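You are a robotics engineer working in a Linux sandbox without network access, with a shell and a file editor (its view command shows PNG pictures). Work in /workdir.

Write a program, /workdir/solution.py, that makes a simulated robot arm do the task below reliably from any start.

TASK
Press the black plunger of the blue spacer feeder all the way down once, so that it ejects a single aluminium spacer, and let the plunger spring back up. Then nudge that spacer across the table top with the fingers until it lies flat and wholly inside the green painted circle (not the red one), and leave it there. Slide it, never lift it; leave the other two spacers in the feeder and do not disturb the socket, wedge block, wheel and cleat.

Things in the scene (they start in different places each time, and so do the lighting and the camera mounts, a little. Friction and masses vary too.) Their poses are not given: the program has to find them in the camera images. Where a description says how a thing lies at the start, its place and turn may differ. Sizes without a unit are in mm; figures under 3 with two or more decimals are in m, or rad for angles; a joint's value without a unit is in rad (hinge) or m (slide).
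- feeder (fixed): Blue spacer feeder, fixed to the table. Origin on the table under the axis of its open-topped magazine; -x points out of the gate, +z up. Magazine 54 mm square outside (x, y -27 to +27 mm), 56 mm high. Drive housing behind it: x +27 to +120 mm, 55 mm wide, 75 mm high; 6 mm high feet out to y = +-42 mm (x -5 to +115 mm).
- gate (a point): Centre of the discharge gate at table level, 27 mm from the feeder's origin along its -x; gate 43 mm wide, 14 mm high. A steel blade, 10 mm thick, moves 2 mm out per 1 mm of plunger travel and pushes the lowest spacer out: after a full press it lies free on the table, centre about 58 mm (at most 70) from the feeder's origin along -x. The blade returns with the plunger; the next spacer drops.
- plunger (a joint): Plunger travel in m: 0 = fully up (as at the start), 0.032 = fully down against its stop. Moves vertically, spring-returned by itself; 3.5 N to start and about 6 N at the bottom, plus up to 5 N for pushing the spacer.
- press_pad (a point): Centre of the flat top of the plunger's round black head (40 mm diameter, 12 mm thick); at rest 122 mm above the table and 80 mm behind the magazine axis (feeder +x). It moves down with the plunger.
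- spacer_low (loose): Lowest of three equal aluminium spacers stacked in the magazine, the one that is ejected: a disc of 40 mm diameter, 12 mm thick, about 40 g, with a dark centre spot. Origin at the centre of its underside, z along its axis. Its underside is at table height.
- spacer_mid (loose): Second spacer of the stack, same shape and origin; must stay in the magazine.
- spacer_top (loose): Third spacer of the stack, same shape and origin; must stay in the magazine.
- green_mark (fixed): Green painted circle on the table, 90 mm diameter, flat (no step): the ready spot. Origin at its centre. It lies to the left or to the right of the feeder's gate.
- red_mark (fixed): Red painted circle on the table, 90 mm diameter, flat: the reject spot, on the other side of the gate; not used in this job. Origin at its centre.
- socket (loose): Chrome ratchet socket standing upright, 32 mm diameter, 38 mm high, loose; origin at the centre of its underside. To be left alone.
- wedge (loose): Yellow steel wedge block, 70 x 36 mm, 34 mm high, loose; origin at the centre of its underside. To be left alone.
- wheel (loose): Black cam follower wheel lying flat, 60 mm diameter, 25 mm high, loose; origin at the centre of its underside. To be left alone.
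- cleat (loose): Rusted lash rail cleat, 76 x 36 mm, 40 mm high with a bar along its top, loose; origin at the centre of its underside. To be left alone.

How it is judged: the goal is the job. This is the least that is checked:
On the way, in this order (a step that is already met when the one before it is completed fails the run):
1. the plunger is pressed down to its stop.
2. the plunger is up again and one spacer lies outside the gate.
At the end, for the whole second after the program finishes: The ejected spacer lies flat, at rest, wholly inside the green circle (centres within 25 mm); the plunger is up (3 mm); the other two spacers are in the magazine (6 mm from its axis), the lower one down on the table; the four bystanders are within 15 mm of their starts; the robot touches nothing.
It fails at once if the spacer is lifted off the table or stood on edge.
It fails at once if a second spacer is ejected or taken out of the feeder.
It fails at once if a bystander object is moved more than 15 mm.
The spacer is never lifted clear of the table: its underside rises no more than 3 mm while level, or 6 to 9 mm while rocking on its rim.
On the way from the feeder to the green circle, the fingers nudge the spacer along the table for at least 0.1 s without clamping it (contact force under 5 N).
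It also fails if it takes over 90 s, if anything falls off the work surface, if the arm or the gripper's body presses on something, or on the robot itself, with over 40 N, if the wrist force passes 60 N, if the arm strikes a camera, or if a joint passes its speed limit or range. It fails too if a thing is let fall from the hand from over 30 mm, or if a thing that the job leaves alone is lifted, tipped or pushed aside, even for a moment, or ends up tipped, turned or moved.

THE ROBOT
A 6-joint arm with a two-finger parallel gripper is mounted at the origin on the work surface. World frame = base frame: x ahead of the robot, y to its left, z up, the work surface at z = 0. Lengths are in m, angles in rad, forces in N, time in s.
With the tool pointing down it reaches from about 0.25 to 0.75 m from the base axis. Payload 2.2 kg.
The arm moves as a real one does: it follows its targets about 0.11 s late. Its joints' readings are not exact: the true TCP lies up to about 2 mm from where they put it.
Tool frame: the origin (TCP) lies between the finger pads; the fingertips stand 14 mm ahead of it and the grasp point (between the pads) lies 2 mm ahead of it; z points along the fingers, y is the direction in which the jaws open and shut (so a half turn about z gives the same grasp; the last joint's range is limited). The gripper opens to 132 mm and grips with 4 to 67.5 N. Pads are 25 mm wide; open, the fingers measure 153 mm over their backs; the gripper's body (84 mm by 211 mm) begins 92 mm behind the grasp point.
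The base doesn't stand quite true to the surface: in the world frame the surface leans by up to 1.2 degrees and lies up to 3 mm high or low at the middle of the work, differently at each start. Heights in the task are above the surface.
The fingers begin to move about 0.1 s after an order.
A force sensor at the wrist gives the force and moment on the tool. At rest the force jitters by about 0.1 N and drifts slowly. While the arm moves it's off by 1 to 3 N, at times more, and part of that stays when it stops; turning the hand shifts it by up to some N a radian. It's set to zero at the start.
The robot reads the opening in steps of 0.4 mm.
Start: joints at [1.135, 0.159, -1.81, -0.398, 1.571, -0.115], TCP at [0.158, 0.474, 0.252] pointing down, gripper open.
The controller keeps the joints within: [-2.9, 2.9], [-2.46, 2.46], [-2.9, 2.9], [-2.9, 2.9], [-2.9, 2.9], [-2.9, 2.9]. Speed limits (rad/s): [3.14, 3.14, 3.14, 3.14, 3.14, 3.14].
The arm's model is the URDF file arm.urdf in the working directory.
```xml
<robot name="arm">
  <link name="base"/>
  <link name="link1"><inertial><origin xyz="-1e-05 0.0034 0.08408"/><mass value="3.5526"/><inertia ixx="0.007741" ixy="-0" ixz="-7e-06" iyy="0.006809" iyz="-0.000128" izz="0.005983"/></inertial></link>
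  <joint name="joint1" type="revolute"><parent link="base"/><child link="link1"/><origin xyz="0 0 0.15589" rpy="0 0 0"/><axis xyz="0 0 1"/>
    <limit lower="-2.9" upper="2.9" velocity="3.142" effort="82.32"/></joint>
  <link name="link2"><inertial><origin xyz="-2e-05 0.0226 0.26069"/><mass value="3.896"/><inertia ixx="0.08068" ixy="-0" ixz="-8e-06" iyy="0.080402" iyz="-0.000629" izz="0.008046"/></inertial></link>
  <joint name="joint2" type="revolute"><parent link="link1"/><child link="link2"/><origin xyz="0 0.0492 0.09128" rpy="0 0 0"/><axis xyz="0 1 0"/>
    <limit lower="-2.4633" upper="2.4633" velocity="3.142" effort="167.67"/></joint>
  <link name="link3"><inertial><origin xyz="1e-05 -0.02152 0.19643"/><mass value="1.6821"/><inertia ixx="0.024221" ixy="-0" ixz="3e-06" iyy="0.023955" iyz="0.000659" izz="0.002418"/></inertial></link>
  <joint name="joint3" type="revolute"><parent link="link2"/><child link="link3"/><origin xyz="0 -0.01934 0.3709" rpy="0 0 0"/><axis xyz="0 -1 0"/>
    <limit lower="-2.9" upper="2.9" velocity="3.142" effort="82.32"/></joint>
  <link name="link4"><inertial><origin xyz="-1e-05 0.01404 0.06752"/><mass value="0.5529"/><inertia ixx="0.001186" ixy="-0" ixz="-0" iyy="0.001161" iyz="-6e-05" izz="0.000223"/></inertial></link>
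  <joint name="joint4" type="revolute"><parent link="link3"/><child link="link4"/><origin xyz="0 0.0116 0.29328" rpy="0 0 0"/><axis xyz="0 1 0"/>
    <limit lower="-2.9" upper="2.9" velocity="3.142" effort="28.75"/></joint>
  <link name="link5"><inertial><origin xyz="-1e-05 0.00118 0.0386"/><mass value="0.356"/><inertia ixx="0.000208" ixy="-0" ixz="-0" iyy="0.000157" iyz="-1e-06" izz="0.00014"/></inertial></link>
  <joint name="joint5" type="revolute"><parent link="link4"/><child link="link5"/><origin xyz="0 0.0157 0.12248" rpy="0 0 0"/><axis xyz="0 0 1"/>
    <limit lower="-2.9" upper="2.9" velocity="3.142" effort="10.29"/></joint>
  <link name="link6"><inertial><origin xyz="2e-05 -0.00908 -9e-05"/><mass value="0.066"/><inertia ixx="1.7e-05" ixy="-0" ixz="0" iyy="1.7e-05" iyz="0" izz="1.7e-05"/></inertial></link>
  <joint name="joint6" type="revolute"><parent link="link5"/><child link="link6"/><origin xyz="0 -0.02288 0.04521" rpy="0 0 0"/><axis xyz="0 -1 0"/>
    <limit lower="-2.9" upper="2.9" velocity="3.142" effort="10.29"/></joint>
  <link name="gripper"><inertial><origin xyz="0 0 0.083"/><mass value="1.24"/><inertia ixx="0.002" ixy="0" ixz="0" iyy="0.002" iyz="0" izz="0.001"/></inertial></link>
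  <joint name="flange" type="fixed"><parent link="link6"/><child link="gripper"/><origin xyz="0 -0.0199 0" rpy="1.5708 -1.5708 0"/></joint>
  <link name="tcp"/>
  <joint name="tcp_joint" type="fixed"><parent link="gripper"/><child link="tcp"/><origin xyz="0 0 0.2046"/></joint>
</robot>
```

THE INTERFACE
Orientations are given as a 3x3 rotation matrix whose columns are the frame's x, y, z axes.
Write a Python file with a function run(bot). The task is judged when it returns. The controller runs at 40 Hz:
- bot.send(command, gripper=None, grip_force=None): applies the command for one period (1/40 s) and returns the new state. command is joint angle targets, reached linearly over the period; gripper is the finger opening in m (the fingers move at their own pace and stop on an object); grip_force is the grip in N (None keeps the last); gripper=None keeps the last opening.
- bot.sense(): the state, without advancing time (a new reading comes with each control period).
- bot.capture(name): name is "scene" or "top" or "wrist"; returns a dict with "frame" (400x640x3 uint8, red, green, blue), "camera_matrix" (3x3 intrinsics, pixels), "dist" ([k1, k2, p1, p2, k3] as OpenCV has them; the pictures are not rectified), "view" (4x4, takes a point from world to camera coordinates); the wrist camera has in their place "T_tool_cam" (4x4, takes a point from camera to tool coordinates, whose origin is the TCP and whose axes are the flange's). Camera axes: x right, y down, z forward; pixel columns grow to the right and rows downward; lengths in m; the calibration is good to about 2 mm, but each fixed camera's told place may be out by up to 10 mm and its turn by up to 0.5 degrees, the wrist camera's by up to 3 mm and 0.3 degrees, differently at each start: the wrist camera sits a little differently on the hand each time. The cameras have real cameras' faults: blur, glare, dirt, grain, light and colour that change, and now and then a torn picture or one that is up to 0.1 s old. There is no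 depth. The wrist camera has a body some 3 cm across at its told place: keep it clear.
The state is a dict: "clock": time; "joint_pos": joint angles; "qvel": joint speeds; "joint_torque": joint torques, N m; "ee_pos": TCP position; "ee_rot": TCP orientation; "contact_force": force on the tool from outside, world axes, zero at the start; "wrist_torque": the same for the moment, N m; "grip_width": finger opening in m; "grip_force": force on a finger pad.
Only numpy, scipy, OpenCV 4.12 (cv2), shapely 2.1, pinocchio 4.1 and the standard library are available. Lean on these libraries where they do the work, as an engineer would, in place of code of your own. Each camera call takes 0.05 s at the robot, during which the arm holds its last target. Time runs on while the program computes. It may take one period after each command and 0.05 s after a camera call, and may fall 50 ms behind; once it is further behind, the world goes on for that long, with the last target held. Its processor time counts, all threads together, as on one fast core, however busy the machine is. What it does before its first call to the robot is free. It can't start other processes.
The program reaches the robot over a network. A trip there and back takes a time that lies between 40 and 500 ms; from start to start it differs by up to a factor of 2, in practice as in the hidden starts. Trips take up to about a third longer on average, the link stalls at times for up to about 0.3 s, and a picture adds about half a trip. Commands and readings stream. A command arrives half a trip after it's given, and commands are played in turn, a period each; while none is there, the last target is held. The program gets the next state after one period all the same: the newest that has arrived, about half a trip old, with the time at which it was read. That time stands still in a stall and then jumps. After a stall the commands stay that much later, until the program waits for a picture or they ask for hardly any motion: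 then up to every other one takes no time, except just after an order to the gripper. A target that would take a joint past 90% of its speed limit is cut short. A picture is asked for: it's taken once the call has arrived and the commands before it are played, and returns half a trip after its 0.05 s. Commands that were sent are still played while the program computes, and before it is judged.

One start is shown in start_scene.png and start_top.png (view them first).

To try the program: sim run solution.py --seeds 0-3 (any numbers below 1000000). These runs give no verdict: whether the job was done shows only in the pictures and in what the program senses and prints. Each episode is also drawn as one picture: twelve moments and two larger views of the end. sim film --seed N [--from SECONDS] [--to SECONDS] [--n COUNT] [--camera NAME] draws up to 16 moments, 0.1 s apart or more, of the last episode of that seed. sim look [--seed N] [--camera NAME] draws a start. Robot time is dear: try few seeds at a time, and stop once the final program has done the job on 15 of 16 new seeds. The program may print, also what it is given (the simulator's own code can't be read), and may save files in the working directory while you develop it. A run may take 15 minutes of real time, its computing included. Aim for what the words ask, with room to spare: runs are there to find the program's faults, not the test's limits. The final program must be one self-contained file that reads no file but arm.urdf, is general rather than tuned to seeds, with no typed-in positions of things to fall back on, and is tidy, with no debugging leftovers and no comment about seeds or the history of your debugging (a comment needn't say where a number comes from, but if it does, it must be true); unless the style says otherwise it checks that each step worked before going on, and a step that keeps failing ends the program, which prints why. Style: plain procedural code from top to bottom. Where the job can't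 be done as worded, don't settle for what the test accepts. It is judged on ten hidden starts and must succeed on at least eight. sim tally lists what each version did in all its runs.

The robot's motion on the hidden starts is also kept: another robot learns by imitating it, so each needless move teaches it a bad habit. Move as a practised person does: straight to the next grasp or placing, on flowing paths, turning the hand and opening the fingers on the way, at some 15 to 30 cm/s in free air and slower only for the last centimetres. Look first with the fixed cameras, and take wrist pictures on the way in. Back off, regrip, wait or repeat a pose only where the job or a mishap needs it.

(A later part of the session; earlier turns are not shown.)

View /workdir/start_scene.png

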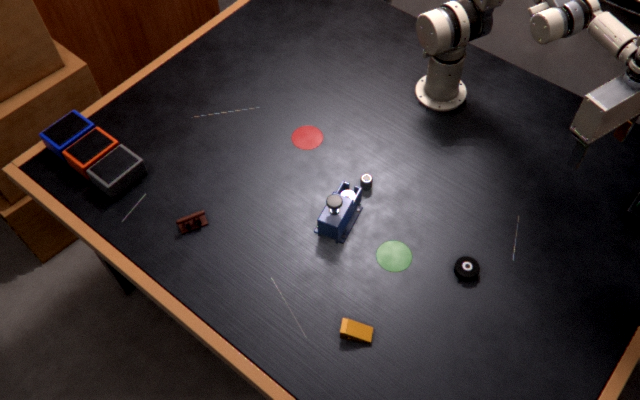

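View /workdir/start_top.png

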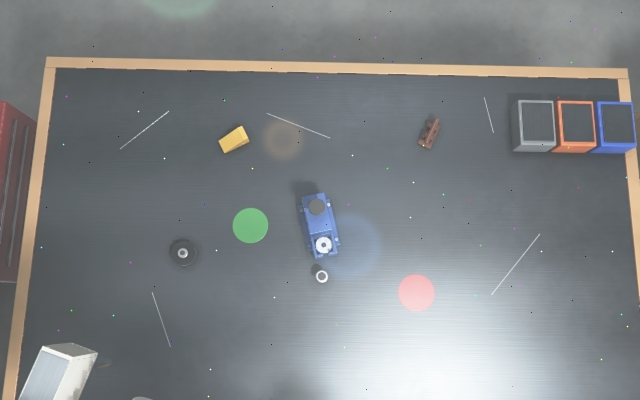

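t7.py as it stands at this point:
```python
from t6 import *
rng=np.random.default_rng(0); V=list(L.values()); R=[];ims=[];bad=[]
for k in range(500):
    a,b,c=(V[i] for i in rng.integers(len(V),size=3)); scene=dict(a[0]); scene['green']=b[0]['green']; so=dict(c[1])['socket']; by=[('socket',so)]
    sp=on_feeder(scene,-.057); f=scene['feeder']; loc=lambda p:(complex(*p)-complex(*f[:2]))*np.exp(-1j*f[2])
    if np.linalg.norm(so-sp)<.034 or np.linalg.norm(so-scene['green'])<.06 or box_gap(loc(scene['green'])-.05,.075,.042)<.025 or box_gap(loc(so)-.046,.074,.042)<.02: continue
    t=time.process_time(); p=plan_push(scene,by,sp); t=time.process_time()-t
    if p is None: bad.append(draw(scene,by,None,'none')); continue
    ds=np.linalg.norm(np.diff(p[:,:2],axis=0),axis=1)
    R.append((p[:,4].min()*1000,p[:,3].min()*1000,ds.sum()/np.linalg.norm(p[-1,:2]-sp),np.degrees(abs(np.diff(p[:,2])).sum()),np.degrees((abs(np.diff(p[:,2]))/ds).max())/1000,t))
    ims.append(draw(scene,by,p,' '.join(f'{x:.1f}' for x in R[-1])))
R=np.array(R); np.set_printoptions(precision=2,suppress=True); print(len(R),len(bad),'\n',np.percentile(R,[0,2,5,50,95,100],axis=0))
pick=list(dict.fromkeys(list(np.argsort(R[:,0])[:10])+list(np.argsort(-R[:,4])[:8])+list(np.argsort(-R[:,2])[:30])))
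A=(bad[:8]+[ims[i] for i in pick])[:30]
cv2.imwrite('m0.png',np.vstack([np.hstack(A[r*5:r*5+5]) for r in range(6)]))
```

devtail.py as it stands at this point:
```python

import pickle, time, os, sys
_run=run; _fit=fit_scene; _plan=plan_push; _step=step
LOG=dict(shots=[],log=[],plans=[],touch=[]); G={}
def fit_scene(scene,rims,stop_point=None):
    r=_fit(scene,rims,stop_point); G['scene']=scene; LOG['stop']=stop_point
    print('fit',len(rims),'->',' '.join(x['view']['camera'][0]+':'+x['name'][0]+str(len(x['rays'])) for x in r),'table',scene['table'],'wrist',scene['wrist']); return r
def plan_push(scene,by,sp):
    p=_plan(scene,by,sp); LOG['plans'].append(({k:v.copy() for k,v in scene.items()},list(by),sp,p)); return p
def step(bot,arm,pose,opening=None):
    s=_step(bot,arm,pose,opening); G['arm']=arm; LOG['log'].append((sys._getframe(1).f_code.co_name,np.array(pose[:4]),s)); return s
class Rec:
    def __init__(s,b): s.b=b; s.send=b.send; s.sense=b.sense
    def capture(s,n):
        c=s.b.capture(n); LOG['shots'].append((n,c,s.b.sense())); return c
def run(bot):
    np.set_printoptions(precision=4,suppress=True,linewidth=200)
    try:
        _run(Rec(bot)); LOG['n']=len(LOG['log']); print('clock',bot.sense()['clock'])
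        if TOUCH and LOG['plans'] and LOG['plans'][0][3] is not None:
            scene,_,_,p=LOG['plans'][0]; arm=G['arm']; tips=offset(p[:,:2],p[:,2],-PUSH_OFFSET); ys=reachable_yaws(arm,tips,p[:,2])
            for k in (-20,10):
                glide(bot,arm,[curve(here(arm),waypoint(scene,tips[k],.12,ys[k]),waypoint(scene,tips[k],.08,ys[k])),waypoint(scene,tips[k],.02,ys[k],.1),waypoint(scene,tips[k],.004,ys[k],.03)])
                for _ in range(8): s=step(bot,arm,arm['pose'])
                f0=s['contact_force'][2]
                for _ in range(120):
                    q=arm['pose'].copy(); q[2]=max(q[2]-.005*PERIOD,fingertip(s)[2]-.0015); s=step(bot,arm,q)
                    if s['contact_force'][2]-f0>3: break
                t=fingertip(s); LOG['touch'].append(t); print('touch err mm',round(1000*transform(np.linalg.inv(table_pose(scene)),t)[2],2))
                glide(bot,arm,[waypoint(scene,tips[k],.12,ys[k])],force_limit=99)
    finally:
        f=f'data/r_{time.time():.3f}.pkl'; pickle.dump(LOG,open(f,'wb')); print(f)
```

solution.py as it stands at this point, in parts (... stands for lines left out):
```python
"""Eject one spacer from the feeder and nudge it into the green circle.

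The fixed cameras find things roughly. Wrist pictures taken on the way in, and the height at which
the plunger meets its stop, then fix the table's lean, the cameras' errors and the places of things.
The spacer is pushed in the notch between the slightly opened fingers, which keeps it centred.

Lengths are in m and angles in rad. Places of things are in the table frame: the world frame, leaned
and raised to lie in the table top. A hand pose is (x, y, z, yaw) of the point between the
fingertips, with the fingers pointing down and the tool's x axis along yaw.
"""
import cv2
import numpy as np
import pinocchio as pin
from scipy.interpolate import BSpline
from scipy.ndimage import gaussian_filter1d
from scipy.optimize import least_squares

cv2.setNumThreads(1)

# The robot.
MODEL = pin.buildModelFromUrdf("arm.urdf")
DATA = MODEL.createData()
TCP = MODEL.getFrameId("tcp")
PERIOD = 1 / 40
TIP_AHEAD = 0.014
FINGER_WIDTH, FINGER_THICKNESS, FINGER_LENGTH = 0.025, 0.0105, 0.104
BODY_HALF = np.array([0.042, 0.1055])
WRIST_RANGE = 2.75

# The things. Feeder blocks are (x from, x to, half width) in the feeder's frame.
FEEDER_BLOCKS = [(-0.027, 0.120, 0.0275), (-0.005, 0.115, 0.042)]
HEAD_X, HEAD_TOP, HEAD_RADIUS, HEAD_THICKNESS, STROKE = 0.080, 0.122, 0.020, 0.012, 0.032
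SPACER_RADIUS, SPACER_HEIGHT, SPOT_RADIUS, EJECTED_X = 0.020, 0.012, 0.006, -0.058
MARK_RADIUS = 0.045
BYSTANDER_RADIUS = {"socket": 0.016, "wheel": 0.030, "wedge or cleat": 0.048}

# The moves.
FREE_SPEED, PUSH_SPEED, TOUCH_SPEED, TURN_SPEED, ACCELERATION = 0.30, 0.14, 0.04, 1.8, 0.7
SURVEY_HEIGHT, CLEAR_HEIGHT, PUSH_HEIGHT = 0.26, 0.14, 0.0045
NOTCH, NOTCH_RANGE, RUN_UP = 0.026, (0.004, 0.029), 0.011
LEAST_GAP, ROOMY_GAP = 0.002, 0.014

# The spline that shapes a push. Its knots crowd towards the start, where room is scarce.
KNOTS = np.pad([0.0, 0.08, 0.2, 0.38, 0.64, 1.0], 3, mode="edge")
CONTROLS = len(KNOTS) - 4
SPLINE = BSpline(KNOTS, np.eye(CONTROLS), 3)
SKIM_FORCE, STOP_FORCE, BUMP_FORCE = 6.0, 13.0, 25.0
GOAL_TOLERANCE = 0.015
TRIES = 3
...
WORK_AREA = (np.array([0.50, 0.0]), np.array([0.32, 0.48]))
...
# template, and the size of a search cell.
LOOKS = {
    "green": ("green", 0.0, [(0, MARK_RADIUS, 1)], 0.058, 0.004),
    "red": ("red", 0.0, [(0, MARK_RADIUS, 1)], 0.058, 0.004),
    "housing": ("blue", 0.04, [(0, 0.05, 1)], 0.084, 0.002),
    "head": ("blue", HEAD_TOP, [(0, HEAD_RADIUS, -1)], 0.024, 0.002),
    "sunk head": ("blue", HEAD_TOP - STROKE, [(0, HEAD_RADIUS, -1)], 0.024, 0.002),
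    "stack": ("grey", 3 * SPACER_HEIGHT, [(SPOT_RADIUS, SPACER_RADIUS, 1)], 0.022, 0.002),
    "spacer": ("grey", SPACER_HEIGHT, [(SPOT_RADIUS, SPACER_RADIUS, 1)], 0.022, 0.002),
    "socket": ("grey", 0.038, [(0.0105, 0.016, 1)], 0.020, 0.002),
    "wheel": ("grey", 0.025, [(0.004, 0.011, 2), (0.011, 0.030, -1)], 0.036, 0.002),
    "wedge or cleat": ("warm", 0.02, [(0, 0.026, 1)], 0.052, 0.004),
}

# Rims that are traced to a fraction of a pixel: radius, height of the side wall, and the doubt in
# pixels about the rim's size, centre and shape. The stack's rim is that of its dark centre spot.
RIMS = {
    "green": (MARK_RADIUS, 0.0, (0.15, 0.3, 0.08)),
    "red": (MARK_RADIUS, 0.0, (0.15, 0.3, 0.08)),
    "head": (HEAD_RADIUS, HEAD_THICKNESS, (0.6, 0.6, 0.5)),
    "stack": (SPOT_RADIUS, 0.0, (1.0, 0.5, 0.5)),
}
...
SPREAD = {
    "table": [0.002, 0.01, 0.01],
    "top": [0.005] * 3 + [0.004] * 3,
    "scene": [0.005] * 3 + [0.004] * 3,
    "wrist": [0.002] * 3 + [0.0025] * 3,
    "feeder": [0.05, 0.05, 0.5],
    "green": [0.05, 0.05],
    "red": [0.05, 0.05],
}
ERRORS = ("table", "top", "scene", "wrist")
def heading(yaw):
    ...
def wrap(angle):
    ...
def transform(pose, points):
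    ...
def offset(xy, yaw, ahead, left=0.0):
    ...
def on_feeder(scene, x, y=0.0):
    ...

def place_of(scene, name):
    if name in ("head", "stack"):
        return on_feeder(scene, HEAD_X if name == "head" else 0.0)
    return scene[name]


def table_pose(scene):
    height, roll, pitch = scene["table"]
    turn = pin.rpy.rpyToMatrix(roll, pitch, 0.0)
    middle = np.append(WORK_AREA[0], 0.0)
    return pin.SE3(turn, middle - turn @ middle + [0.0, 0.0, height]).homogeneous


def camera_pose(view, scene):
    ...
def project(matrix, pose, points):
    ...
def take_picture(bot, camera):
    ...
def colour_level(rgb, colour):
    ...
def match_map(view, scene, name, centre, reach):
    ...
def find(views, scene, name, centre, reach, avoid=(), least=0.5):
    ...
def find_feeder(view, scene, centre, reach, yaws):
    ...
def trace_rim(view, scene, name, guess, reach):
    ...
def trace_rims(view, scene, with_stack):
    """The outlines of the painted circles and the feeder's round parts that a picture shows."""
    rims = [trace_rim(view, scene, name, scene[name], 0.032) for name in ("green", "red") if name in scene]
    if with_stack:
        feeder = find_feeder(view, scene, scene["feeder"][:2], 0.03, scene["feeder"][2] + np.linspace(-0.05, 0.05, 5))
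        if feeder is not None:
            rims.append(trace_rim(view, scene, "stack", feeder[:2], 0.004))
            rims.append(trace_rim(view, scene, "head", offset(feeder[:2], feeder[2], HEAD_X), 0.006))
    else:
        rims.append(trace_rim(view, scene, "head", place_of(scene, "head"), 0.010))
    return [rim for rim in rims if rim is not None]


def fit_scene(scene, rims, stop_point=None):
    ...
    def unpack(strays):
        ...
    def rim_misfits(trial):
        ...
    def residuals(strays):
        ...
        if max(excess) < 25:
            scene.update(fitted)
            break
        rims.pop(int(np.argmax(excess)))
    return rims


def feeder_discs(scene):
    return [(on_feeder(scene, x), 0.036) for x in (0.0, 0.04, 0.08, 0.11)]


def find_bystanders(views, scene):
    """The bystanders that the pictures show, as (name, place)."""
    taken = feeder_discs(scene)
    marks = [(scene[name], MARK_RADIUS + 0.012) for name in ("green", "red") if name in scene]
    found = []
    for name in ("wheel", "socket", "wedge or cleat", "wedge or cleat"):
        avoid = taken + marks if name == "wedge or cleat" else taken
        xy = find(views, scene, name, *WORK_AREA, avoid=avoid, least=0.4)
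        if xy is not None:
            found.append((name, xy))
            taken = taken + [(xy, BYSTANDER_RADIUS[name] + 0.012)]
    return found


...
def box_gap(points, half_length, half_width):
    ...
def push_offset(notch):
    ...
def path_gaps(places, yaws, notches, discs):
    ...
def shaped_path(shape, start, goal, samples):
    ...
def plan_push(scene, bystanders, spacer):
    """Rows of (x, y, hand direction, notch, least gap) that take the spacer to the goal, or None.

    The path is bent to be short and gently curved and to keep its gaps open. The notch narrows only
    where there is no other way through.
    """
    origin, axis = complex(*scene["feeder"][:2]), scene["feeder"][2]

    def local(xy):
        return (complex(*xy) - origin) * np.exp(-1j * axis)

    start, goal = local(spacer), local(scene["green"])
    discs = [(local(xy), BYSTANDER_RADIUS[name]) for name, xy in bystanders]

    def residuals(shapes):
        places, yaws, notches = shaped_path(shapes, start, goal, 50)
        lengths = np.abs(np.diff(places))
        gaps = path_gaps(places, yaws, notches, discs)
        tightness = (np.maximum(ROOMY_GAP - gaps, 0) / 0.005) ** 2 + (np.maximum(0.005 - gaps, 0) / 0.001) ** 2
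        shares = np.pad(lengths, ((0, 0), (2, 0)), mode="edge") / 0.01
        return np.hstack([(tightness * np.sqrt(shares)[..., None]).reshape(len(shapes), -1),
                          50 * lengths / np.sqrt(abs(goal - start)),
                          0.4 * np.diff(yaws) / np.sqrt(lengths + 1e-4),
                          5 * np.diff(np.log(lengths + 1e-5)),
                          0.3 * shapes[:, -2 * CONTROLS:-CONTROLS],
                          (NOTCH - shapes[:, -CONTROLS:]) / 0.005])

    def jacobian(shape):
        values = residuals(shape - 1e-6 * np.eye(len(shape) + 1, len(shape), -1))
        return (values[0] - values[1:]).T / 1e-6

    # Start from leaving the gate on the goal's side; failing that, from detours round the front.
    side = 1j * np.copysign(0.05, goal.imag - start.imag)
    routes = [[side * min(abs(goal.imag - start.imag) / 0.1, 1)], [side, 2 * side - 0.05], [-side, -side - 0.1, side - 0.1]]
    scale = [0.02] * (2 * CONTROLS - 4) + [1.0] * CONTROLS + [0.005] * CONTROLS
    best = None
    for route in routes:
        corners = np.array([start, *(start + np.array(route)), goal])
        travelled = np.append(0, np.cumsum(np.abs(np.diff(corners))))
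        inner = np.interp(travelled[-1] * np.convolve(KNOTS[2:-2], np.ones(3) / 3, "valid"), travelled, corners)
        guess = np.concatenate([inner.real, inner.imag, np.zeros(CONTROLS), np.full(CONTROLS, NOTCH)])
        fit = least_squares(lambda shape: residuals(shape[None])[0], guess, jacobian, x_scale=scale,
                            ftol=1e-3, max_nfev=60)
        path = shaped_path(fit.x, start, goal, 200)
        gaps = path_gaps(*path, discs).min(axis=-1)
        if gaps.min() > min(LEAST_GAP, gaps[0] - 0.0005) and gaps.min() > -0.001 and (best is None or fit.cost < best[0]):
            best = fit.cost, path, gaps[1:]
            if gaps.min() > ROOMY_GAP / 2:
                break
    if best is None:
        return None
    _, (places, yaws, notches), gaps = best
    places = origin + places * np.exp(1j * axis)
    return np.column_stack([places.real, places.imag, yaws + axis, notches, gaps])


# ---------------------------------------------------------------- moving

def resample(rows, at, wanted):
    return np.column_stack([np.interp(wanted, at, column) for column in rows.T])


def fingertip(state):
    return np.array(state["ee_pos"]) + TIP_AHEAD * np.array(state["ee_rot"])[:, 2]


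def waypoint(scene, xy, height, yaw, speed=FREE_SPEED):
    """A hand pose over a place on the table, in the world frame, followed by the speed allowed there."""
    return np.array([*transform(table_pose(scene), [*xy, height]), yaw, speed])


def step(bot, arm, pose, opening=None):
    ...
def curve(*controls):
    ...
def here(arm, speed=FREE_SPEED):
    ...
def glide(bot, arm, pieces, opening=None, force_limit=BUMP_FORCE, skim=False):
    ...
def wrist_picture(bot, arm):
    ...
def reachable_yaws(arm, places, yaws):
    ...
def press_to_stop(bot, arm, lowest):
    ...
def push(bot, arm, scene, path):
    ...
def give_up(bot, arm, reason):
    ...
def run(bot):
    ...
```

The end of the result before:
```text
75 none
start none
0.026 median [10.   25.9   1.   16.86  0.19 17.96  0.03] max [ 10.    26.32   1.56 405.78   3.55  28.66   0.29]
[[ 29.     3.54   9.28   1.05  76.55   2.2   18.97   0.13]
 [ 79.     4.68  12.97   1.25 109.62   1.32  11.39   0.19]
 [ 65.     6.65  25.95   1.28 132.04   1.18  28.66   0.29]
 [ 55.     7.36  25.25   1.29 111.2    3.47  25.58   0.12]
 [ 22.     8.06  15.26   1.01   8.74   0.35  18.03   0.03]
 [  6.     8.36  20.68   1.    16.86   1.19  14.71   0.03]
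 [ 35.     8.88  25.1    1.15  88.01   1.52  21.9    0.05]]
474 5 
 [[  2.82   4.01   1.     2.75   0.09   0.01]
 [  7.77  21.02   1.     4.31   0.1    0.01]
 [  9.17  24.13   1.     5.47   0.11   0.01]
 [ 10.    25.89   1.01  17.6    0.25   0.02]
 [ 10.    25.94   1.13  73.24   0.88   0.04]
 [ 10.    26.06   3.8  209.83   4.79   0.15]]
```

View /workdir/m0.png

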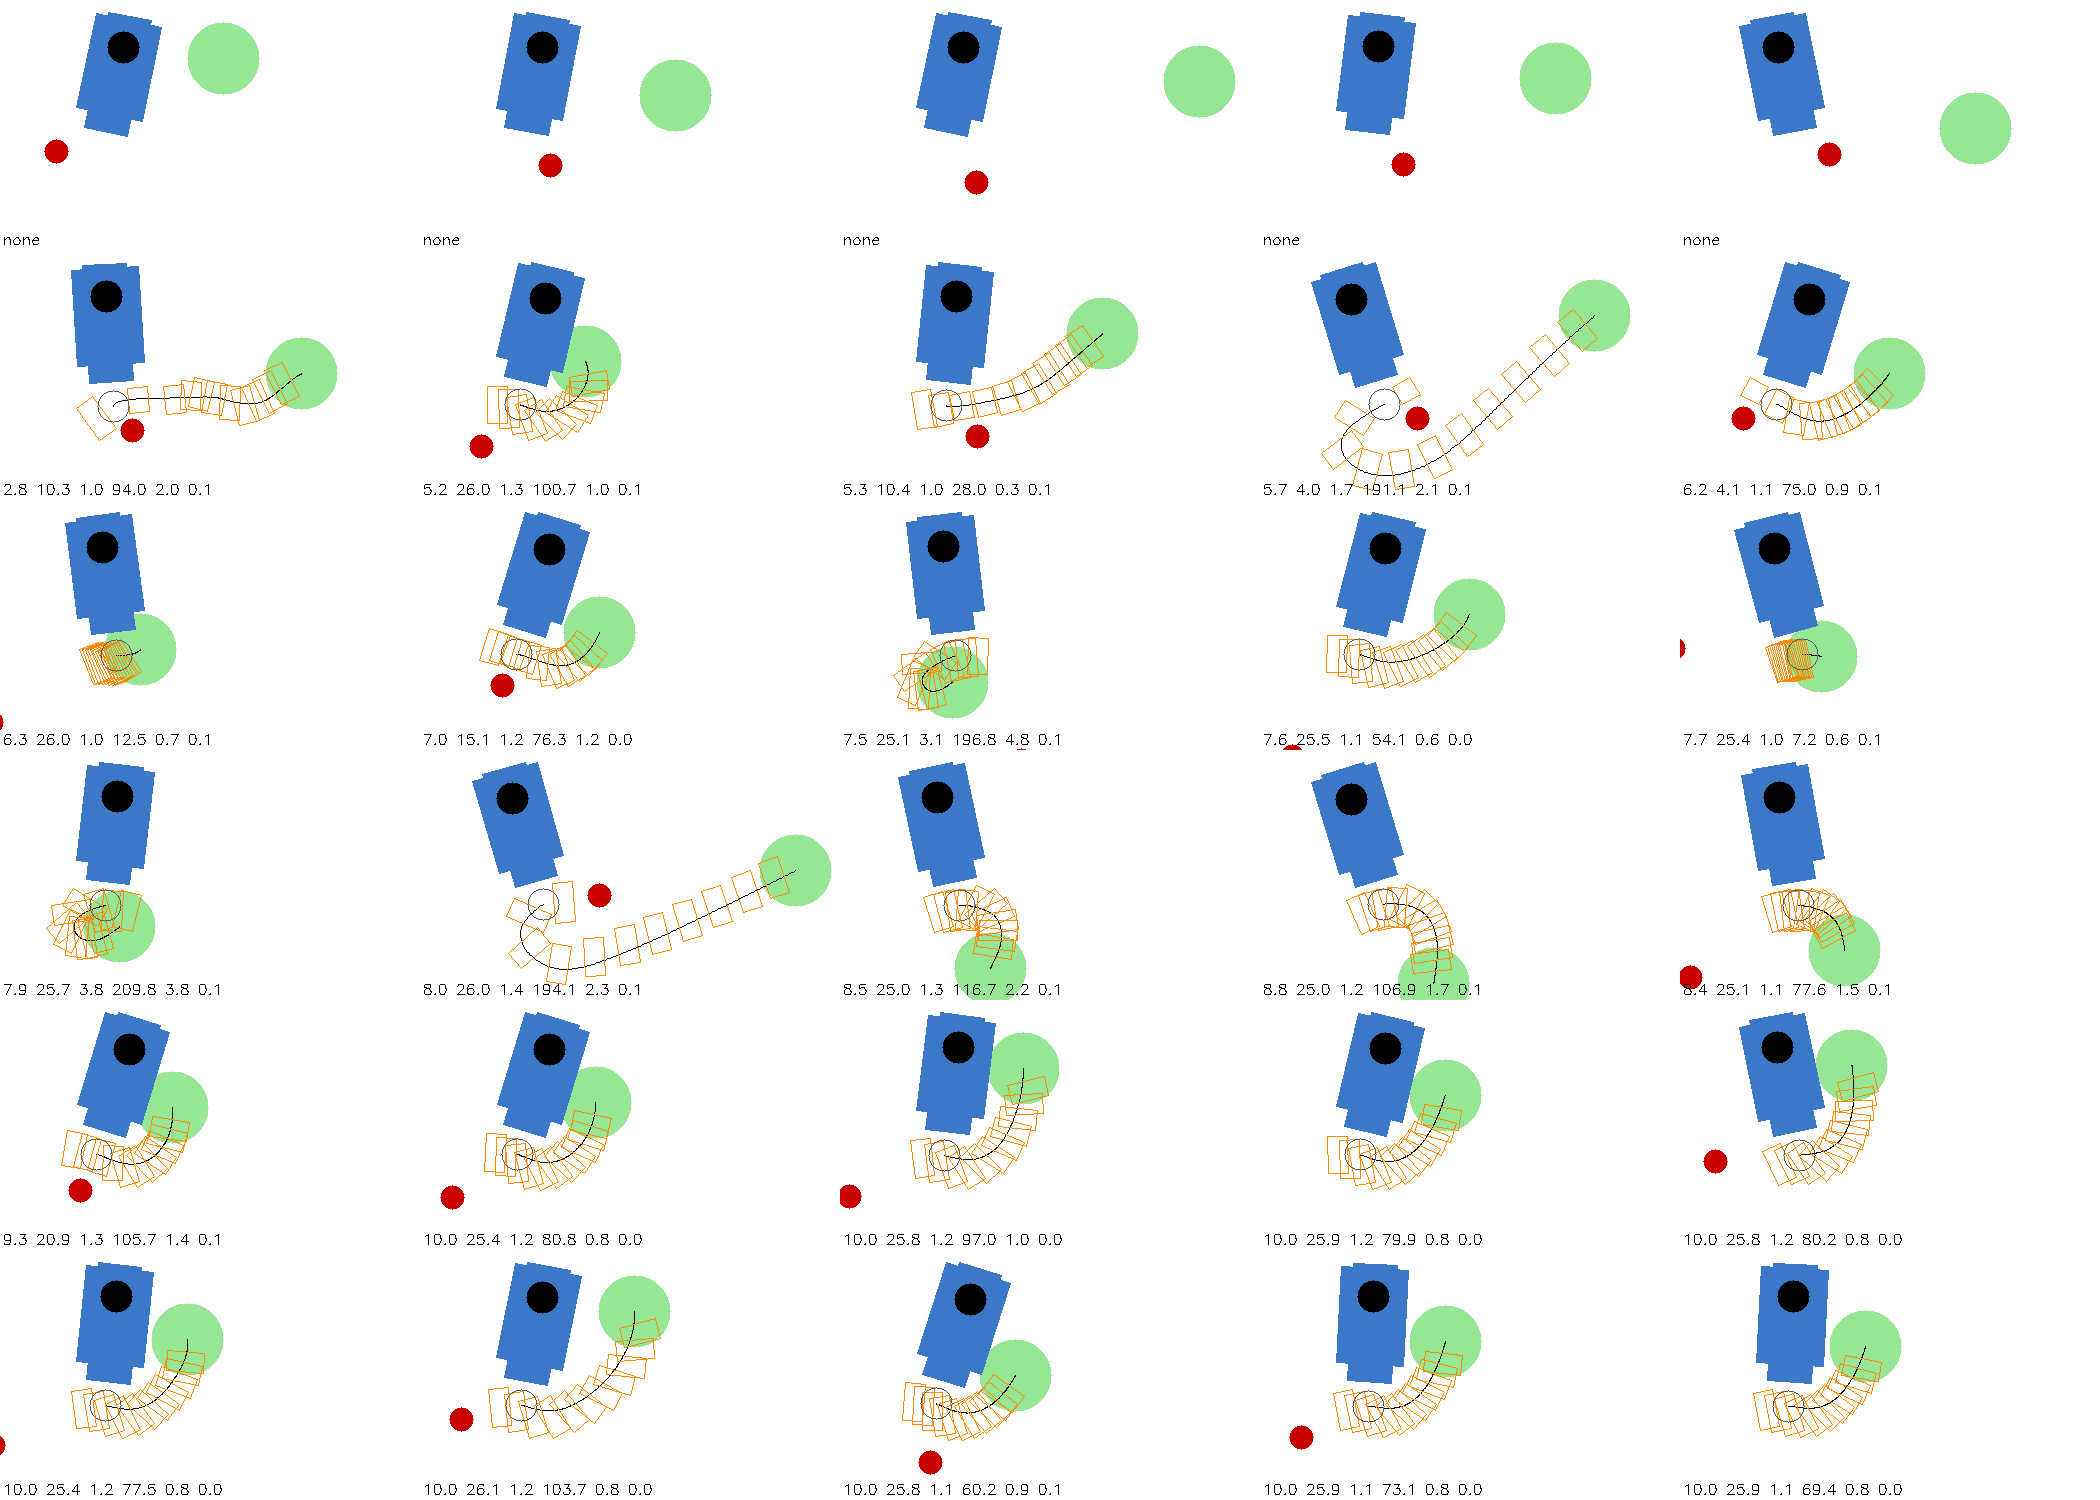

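```bash
cd /workdir; python3 - <<'E'
s=open('solution.py').read()
def rep(a,b):
    global s
    assert s.count(a)==1,a
    s=s.replace(a,b)
rep("shaped_path(shapes, start, goal, 50)","shaped_path(shapes, start, goal, 70)")
rep("50 * lengths / np.sqrt","60 * lengths / np.sqrt")
rep("5 * np.diff(np.log","20 * np.diff(np.log")
rep('''        if gaps.min() > min(LEAST_GAP, gaps[0] - 0.0005) and gaps.min() > -0.001 and (best is None or fit.cost < best[0]):
            best = fit.cost, path, gaps[1:]
            if gaps.min() > ROOMY_GAP / 2:
                break
    if best is None:
        return None
    _, (places, yaws, notches), gaps = best
    places = origin + places * np.exp(1j * axis)
    return np.column_stack([places.real, places.imag, yaws + axis, notches, gaps])
''','''        places = origin + places * np.exp(1j * axis)
        path = np.column_stack([places.real, places.imag, yaws + axis, notches, gaps[1:]])
        if gaps.min() > least_gap and fit.cost < best_cost and hand_yaws(path[:, :2], path[:, 2], 0.0) is not None:
            best_path, best_cost = path, fit.cost
            if gaps.min() > ROOMY_GAP / 2 and np.ptp(yaws) < np.pi / 2:
                break
    return best_path
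''')
rep('''        path = shaped_path(fit.x, start, goal, 200)
        gaps = path_gaps(*path, discs).min(axis=-1)
''','''        places, yaws, notches = shaped_path(fit.x, start, goal, 200)
        gaps = path_gaps(places, yaws, notches, discs).min(axis=-1)
''')
rep("    best = None\n","    best_path, best_cost = None, np.inf\n")
rep('''    discs = [(local(xy), BYSTANDER_RADIUS[name]) for name, xy in bystanders]
''','''    discs = [(local(xy), BYSTANDER_RADIUS[name]) for name, xy in bystanders]
    least_gap = min([LEAST_GAP] + [abs(start - centre) - SPACER_RADIUS - radius - 0.0005 for centre, radius in discs])
''')
rep('''[(SPOT_RADIUS, SPACER_RADIUS, 1)], 0.022, 0.002),
    "spacer": ("grey", SPACER_HEIGHT, [(SPOT_RADIUS, SPACER_RADIUS, 1)]''','''SPACER_RINGS, 0.022, 0.002),
    "spacer": ("grey", SPACER_HEIGHT, SPACER_RINGS''')
rep("LOOKS = {","SPACER_RINGS = [(0, SPOT_RADIUS, -2), (SPOT_RADIUS, SPACER_RADIUS, 1)]\nLOOKS = {")
rep("0.30, 0.14, 0.04, 1.8, 0.7","0.30, 0.14, 0.04, 2.3, 0.7")
rep("0.26, 0.14, 0.0045","0.26, 0.14, 0.0055")
rep('''A hand pose is (x, y, z, yaw) of the point between the
fingertips, with the fingers pointing down and the tool's x axis along yaw.''','''A hand pose is (x, y, z, yaw, opening) in the world frame: the
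point between the fingertips, with the fingers pointing down and the tool's x axis along yaw.''')
rep('''def table_pose(scene):''','''def hand_yaws(places, directions, near):
    """Yaws along the directions, give or take half turns, that the wrist can reach; or None."""
    azimuths = np.arctan2(places[:, 1], places[:, 0])
    options = [directions + half_turns * np.pi for half_turns in range(-4, 5)]
    options = [option for option in options if np.abs(option - azimuths).max() < WRIST_RANGE]
    return min(options, key=lambda option: abs(option[0] - near), default=None)


def table_pose(scene):''')
rep('''def feeder_discs(scene):''','''def find_spacer(bot, view, scene, centre, reach, avoid=()):
    """The ejected spacer's place near centre, from a wrist picture or else from all the cameras."""
    spacer = find([view], scene, "spacer", centre, reach, avoid, least=0.55)
    if spacer is None:
        views = [view, take_picture(bot, "top"), take_picture(bot, "scene")]
        spacer = find(views, scene, "spacer", centre, reach, avoid, least=0.55)
    return spacer


def feeder_discs(scene):''')
a=s.index('def waypoint(')
s=s[:a]+'''def waypoint(scene, xy, height, yaw, opening=0.0, speed=FREE_SPEED):
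    """The hand pose over a place on the table, followed by the speed allowed there."""
    return np.array([*transform(table_pose(scene), [*xy, height]), yaw, opening, speed])


def here(arm, speed=FREE_SPEED):
    return np.append(arm["pose"], speed)


def curve(*controls):
    """Waypoints along the Bezier curve with these control waypoints."""
    return BPoly(np.array(controls)[:, None], [0, 1])(np.linspace(0, 1, 60))


def step(bot, arm, pose):
    """Send the hand to a pose for one period. arm keeps the last pose and joint targets."""
    goal = pin.SE3(pin.rpy.rpyToMatrix(np.pi, 0.0, float(pose[3])), pose[:3] + [0.0, 0.0, TIP_AHEAD])
    joints = arm["joints"]
    for _ in range(3):
        jacobian = pin.computeFrameJacobian(MODEL, DATA, joints, TCP)
        pin.framesForwardKinematics(MODEL, DATA, joints)
        joints = joints + np.linalg.solve(jacobian, pin.log6(DATA.oMf[TCP].actInv(goal)).vector)
    opening = round(pose[4], 4)
    new_order = opening != round(arm["pose"][4], 4)
    arm.update(joints=joints, pose=pose.copy())
    return bot.send(joints, gripper=opening if new_order else None, grip_force=10.0 if new_order else None)


def glide(bot, arm, pieces, force_limit=BUMP_FORCE, skim=False):
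    """Follow pieces of waypoints in one flowing move, from rest to rest. False if the hand bumps.

    When skimming, the hand gives way upward as long as the fingertips feel the table.
    """
    path = np.vstack([here(arm)] + pieces)
    scale = np.array([1, 1, 1, FREE_SPEED / TURN_SPEED])
    travelled = np.append(0, np.cumsum(np.linalg.norm(np.diff(path[:, :4], axis=0) * scale, axis=1) + 1e-9))
    marks, spacing = np.linspace(0, travelled[-1], round(1000 * travelled[-1]) + 3, retstep=True)
    path = resample(path, travelled, marks)

    # Squared speeds along the path: slower in bends, and with bounded speeding up and braking.
    tangents = np.gradient(path[:, :4] * scale, spacing, axis=0)
    bend = np.linalg.norm(gaussian_filter1d(tangents, 2, axis=0, order=1, mode="nearest"), axis=1) / spacing
    squared = np.minimum(path[:, 5] ** 2, ACCELERATION / (bend + 1e-9))
    squared[[0, -1]] = 0
    ramp = 2 * ACCELERATION * marks
    squared = np.minimum(np.minimum.accumulate(squared - ramp) + ramp,
                         np.minimum.accumulate((squared + ramp)[::-1])[::-1] - ramp)
    speeds = np.sqrt(np.maximum(squared, 0))
    times = np.append(0, np.cumsum(2 * spacing / (speeds[1:] + speeds[:-1])))
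    poses = resample(path[:, :5], times, np.arange(-PERIOD, times[-1] + 3 * PERIOD, PERIOD))

    resting_force, lift = np.array(bot.sense()["contact_force"]), 0.0
    for pose in gaussian_filter1d(poses, 1.2, axis=0, mode="nearest"):
        force = step(bot, arm, pose + [0, 0, lift, 0, 0])["contact_force"] - resting_force
        if np.linalg.norm(force) > force_limit:
            return False
        if skim and force[2] > SKIM_FORCE:
            lift = min(lift + 0.0002, 0.004)
    return True


def lift_clear(bot, arm):
    """Raise the fingers from where they are to above everything on the table."""
    tip = fingertip(bot.sense())
    if tip[2] < CLEAR_HEIGHT - 0.01:
        rise = [np.array([*tip[:2], z, *arm["pose"][3:], 0.15]) for z in (tip[2] + 0.002, CLEAR_HEIGHT)]
        glide(bot, arm, rise, force_limit=np.inf)


def wrist_picture(bot, arm):
    """A wrist picture, taken as soon as the arm has caught up with its target."""
    for _ in range(40):
        state = step(bot, arm, arm["pose"])
        if np.abs(state["qvel"]).max() < 0.04 and np.linalg.norm(fingertip(state) - arm["pose"][:3]) < 0.002:
            break
    return take_picture(bot, "wrist")


def feel_for_stop(bot, arm):
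    """Sink until the plunger's stop is felt; returns the fingertips' place there, or None.

    The target leads the measured height by a bounded amount, so a slow link can't build up force.
    """
    pose, state = arm["pose"].copy(), bot.sense()
    lowest = pose[2] - 0.012
    for tick in range(200):
        tip = fingertip(state)
        if state["contact_force"][2] > STOP_FORCE:
            return tip
        if tip[2] < lowest:
            break
        lead = 0.0028 + 0.0003 * tick * PERIOD
        pose[2] = np.clip(tip[2] - lead, pose[2] - 0.012 * PERIOD, pose[2])
        state = step(bot, arm, pose)
    return None


def push(bot, arm, scene, path, height):
    """Lower the fingers behind the spacer, push it along the path and rise to where it is in sight."""
    places, directions, notches, gaps = path[:, :2], *path[:, 2:].T
    tips = offset(places, directions, -push_offset(notches)[:, None])
    yaws = hand_yaws(places, directions, arm["pose"][3])
    travelled = np.append(0, np.cumsum(np.linalg.norm(np.diff(places, axis=0), axis=1)))
    speeds = np.clip(np.minimum(3.5 * travelled + 0.02, 12 * gaps), TOUCH_SPEED, PUSH_SPEED)

    landing, grip = offset(tips[0], directions[0], -RUN_UP), (yaws[0], notches[0])
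    descent = curve(here(arm), waypoint(scene, landing, CLEAR_HEIGHT - 0.01, *grip),
                    waypoint(scene, landing, 0.07, *grip))
    seating = curve(waypoint(scene, landing, height + 0.010, *grip, 0.08),
                    waypoint(scene, landing, height, *grip, TOUCH_SPEED),
                    waypoint(scene, (landing + tips[0]) / 2, height, *grip, TOUCH_SPEED))
    slide = [waypoint(scene, xy, height, *rest) for xy, *rest in zip(tips, yaws, notches, speeds)]
    if not glide(bot, arm, [descent, seating] + slide, skim=True):
        return False

    # The wrist camera looks along the tool's x axis; if that points back, go on over the spacer.
    leaving, grip = offset(tips[-1], directions[-1], -0.007), (yaws[-1], notches[-1])
    retreat = [curve(here(arm, 0.1), waypoint(scene, leaving, height + 0.002, *grip, 0.1),
                     waypoint(scene, leaving, 0.02, *grip)), waypoint(scene, leaving, 0.08, *grip)]
    if np.cos(yaws[-1] - directions[-1]) < 0:
        retreat.append(curve(retreat[-1], waypoint(scene, leaving, CLEAR_HEIGHT, *grip),
                             waypoint(scene, offset(places[-1], yaws[-1], -0.02), CLEAR_HEIGHT, *grip)))
    return glide(bot, arm, retreat)


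def give_up(bot, arm, reason):
    print("Stopped:", reason)
    lift_clear(bot, arm)


# ---------------------------------------------------------------- the job

def run(bot):
    state = bot.sense()
    yaw = np.arctan2(state["ee_rot"][1][0], state["ee_rot"][0][0])
    arm = {"joints": np.array(state["joint_pos"]), "pose": np.array([*fingertip(state), yaw, state["grip_width"]])}
    scene = {name: np.zeros(len(SPREAD[name])) for name in ERRORS}

    # Find the feeder and the circles roughly with the fixed cameras.
    for _ in range(TRIES):
        fixed_views = [take_picture(bot, "top"), take_picture(bot, "scene")]
        for name in MARKS:
            xy = find(fixed_views, scene, name, *WORK_AREA, least=0.6)
            if xy is not None:
                scene[name] = xy
        housing = find(fixed_views, scene, "housing", *WORK_AREA, least=0.45)
        if housing is not None and "green" in scene:
            break
    if housing is None:
        return give_up(bot, arm, "the fixed cameras do not show the feeder.")

    # On the way to the plunger, pass where the wrist camera has the feeder and both circles in sight.
    yaw = np.arctan2(housing[1], housing[0])
    sideways = [0.0] + [(scene[name] - housing) @ heading(yaw + np.pi / 2) for name in MARKS if name in scene]
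    survey = offset(housing, yaw, -0.07, (min(sideways) + max(sideways)) / 2)
    if not glide(bot, arm, [waypoint(scene, survey, SURVEY_HEIGHT, yaw)]):
        return give_up(bot, arm, "the hand bumped into something on the way to the feeder.")
    for _ in range(TRIES):
        view = wrist_picture(bot, arm)
        green = scene["green"] if "green" in scene else find([view], scene, "green", *WORK_AREA, least=0.6)
        feeder = find_feeder(view, scene, housing, 0.09, np.linspace(-np.pi, np.pi, 120))
        if green is None or feeder is None:
            continue
        scene.update(green=green, feeder=feeder)
        rims = fit_scene(scene, [rim for each in fixed_views + [view] for rim in trace_rims(each, scene, True)])
        if {"head", "stack", "green"} <= {rim["name"] for rim in rims} and sum(rim["view"] is view for rim in rims) > 1:
            break
    else:
        return give_up(bot, arm, "the feeder and the green circle could not be measured.")

    # The feeder must not shove a bystander with the spacer.
    bystanders = find_bystanders(fixed_views + [view], scene)
    for name, xy in bystanders:
        overlap = SPACER_RADIUS + BYSTANDER_RADIUS[name] - np.linalg.norm(xy - on_feeder(scene, EJECTED_X))
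        if overlap > 0.002:
            return give_up(bot, arm, f"the {name} stands in the gate's way; the spacer would shove it "
                                     f"about {1000 * overlap:.0f} mm.")

    # Press the plunger with the shut fingers, the hand already turned to the green circle's side.
    head, across = place_of(scene, "head"), scene["feeder"][2] + np.pi / 2
    if (scene["green"] - head) @ heading(across) < 0:
        across += np.pi
    yaw = hand_yaws(head[None], np.array([across]), wrap(across))[0]
    approach = curve(here(arm), waypoint(scene, head, HEAD_TOP + 0.07, yaw),
                     waypoint(scene, head, HEAD_TOP + 0.02, yaw, speed=0.15))
    top, bottom = HEAD_TOP + 0.003, HEAD_TOP - STROKE + 0.002
    glide(bot, arm, [approach] + [waypoint(scene, head, z, yaw, speed=0.055) for z in (top, bottom)])
    stop_point = feel_for_stop(bot, arm)
    if stop_point is None or stop_point[2] > waypoint(scene, head, bottom, yaw)[2] + 0.006:
        return give_up(bot, arm, "the plunger did not go down to its stop.")

    # Let the plunger rise, and pass where the wrist camera has it and the gate in sight.
    release = waypoint(scene, head, top, yaw, speed=0.15)
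    lookout = waypoint(scene, offset(on_feeder(scene, -0.015), yaw, -0.04), CLEAR_HEIGHT, yaw)
    away = curve(release, waypoint(scene, head, CLEAR_HEIGHT + 0.005, yaw), lookout)
    glide(bot, arm, [here(arm, 0.15), away], force_limit=np.inf)
    for _ in range(TRIES):
        view = wrist_picture(bot, arm)
        fit_scene(scene, rims + trace_rims(view, scene, False), stop_point)
        head = place_of(scene, "head")
        up, down = (match_map(view, scene, name, head, 0.004).max() for name in ("head", "sunk head"))
        spacer = find_spacer(bot, view, scene, on_feeder(scene, EJECTED_X - 0.005), 0.014)
        if up >= down and spacer is not None:
            break
    else:
        return give_up(bot, arm, "the plunger stays down." if up < down else "no spacer lies outside the gate.")

    # Push the spacer into the green circle and look. If it was left behind, push again a little lower.
    for attempt in range(TRIES):
        for index, (name, xy) in enumerate(bystanders):
            closer = find([view], scene, name, xy, 0.008, least=0.55) if name == "socket" else None
            if closer is not None:
                bystanders[index] = (name, closer)
        path = plan_push(scene, bystanders, spacer)
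        if path is None:
            return give_up(bot, arm, "there is no room to push the spacer past the feeder and the bystanders.")
        if not push(bot, arm, scene, path, PUSH_HEIGHT - 0.0015 * attempt):
            lift_clear(bot, arm)

        avoid = feeder_discs(scene) + [(xy, BYSTANDER_RADIUS[name] + 0.01) for name, xy in bystanders]
        for centre, reach in [(scene["green"], MARK_RADIUS)] + [WORK_AREA] * TRIES:
            view = wrist_picture(bot, arm)
            spacer = find_spacer(bot, view, scene, centre, reach, avoid)
            if spacer is not None:
                break
        else:
            return give_up(bot, arm, "the spacer is not to be seen after the push.")
        miss = np.linalg.norm(spacer - scene["green"])
        if miss < GOAL_TOLERANCE:
            return print(f"Done: the spacer lies {1000 * miss:.1f} mm from the centre of the green circle.")
    return give_up(bot, arm, f"the spacer is still {1000 * miss:.0f} mm from the centre of the green circle.")
'''
rep("import BSpline","import BPoly, BSpline")
rep("MARK_RADIUS = 0.045\n",'MARKS, MARK_RADIUS = ("green", "red"), 0.045\n')
s=s.replace('for name in ("green", "red") if name in scene]','for name in MARKS if name in scene]')
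open('solution.py','w').write(s)
t=open('devtail.py').read()
t=t.replace("def step(bot,arm,pose,opening=None):\n    s=_step(bot,arm,pose,opening)","def step(bot,arm,pose):\n    s=_step(bot,arm,pose)")
t=t.replace("-PUSH_OFFSET); ys=reachable_yaws(arm,tips,p[:,2])","-.03); ys=hand_yaws(p[:,:2],p[:,2],p[0,2])").replace("ys[k],.1)","ys[k],0,.1)").replace("ys[k],.03)","ys[k],0,.03)").replace("for k in (-20,10):","for k in (-20,):")
t=t.replace("; return p\n","\n    if p is not None: print('plan gap',p[:,4].min().round(4),'notch',p[:,3].min().round(4),'turn',np.ptp(p[:,2]).round(2),'spacer-nominal',sp-on_feeder(scene,-.058),[n for n,_ in by])\n    return p\n")
open('devtail.py','w').write(t)
E
OMP_NUM_THREADS=1 python3 t6.py .026; OMP_NUM_THREADS=1 python3 t7.py
for s in $(seq 0 79); do f=$(sim look --seed $s --camera wrist | sed 's/picture: //'); mv $f looks/wrist_$s.png; done
python3 -c "
import cv2,numpy as np
ims=[cv2.resize(cv2.imread(f'looks/wrist_{i}.png'),(208,130),interpolation=cv2.INTER_AREA) for i in range(80)]
for i,m in enumerate(ims): cv2.putText(m,str(i),(2,124),0,.5,(0,0,255),1)
cv2.imwrite('m1.png',np.vstack([np.hstack(ims[r*8:r*8+8]) for r in range(10)]))"
```

View /workdir/m1.png

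```text
75 none
start none
0.026 median [10.   25.91  1.   16.26  0.17 18.02  0.04] max [ 10.    25.98   1.41 166.63   3.82  27.91   0.29]
[[ 29.     3.54  10.07   1.05  64.41   1.79  16.64   0.24]
 [ 79.     4.68  13.19   1.25 109.34   1.23  11.66   0.24]
 [ 65.     4.75  20.56   1.41 166.63   1.26  27.91   0.15]
 [ 55.     7.13  25.54   1.28 112.55   3.82  25.76   0.29]
 [ 22.     8.05  15.25   1.01   8.63   0.43  18.25   0.04]
 [  6.     8.4   21.02   1.    16.26   1.1   14.68   0.05]
 [ 35.     8.77  25.16   1.15  87.31   1.45  21.94   0.08]]
474 5 
 [[  2.84   4.     1.     2.71   0.07   0.01]
 [  7.72  21.25   1.     4.21   0.08   0.02]
 [  9.07  23.97   1.     5.49   0.09   0.02]
 [ 10.    25.9    1.01  17.5    0.24   0.03]
 [ 10.    25.95   1.13  73.32   0.89   0.06]
 [ 10.    26.04   3.93 218.62   4.24   0.24]]
```

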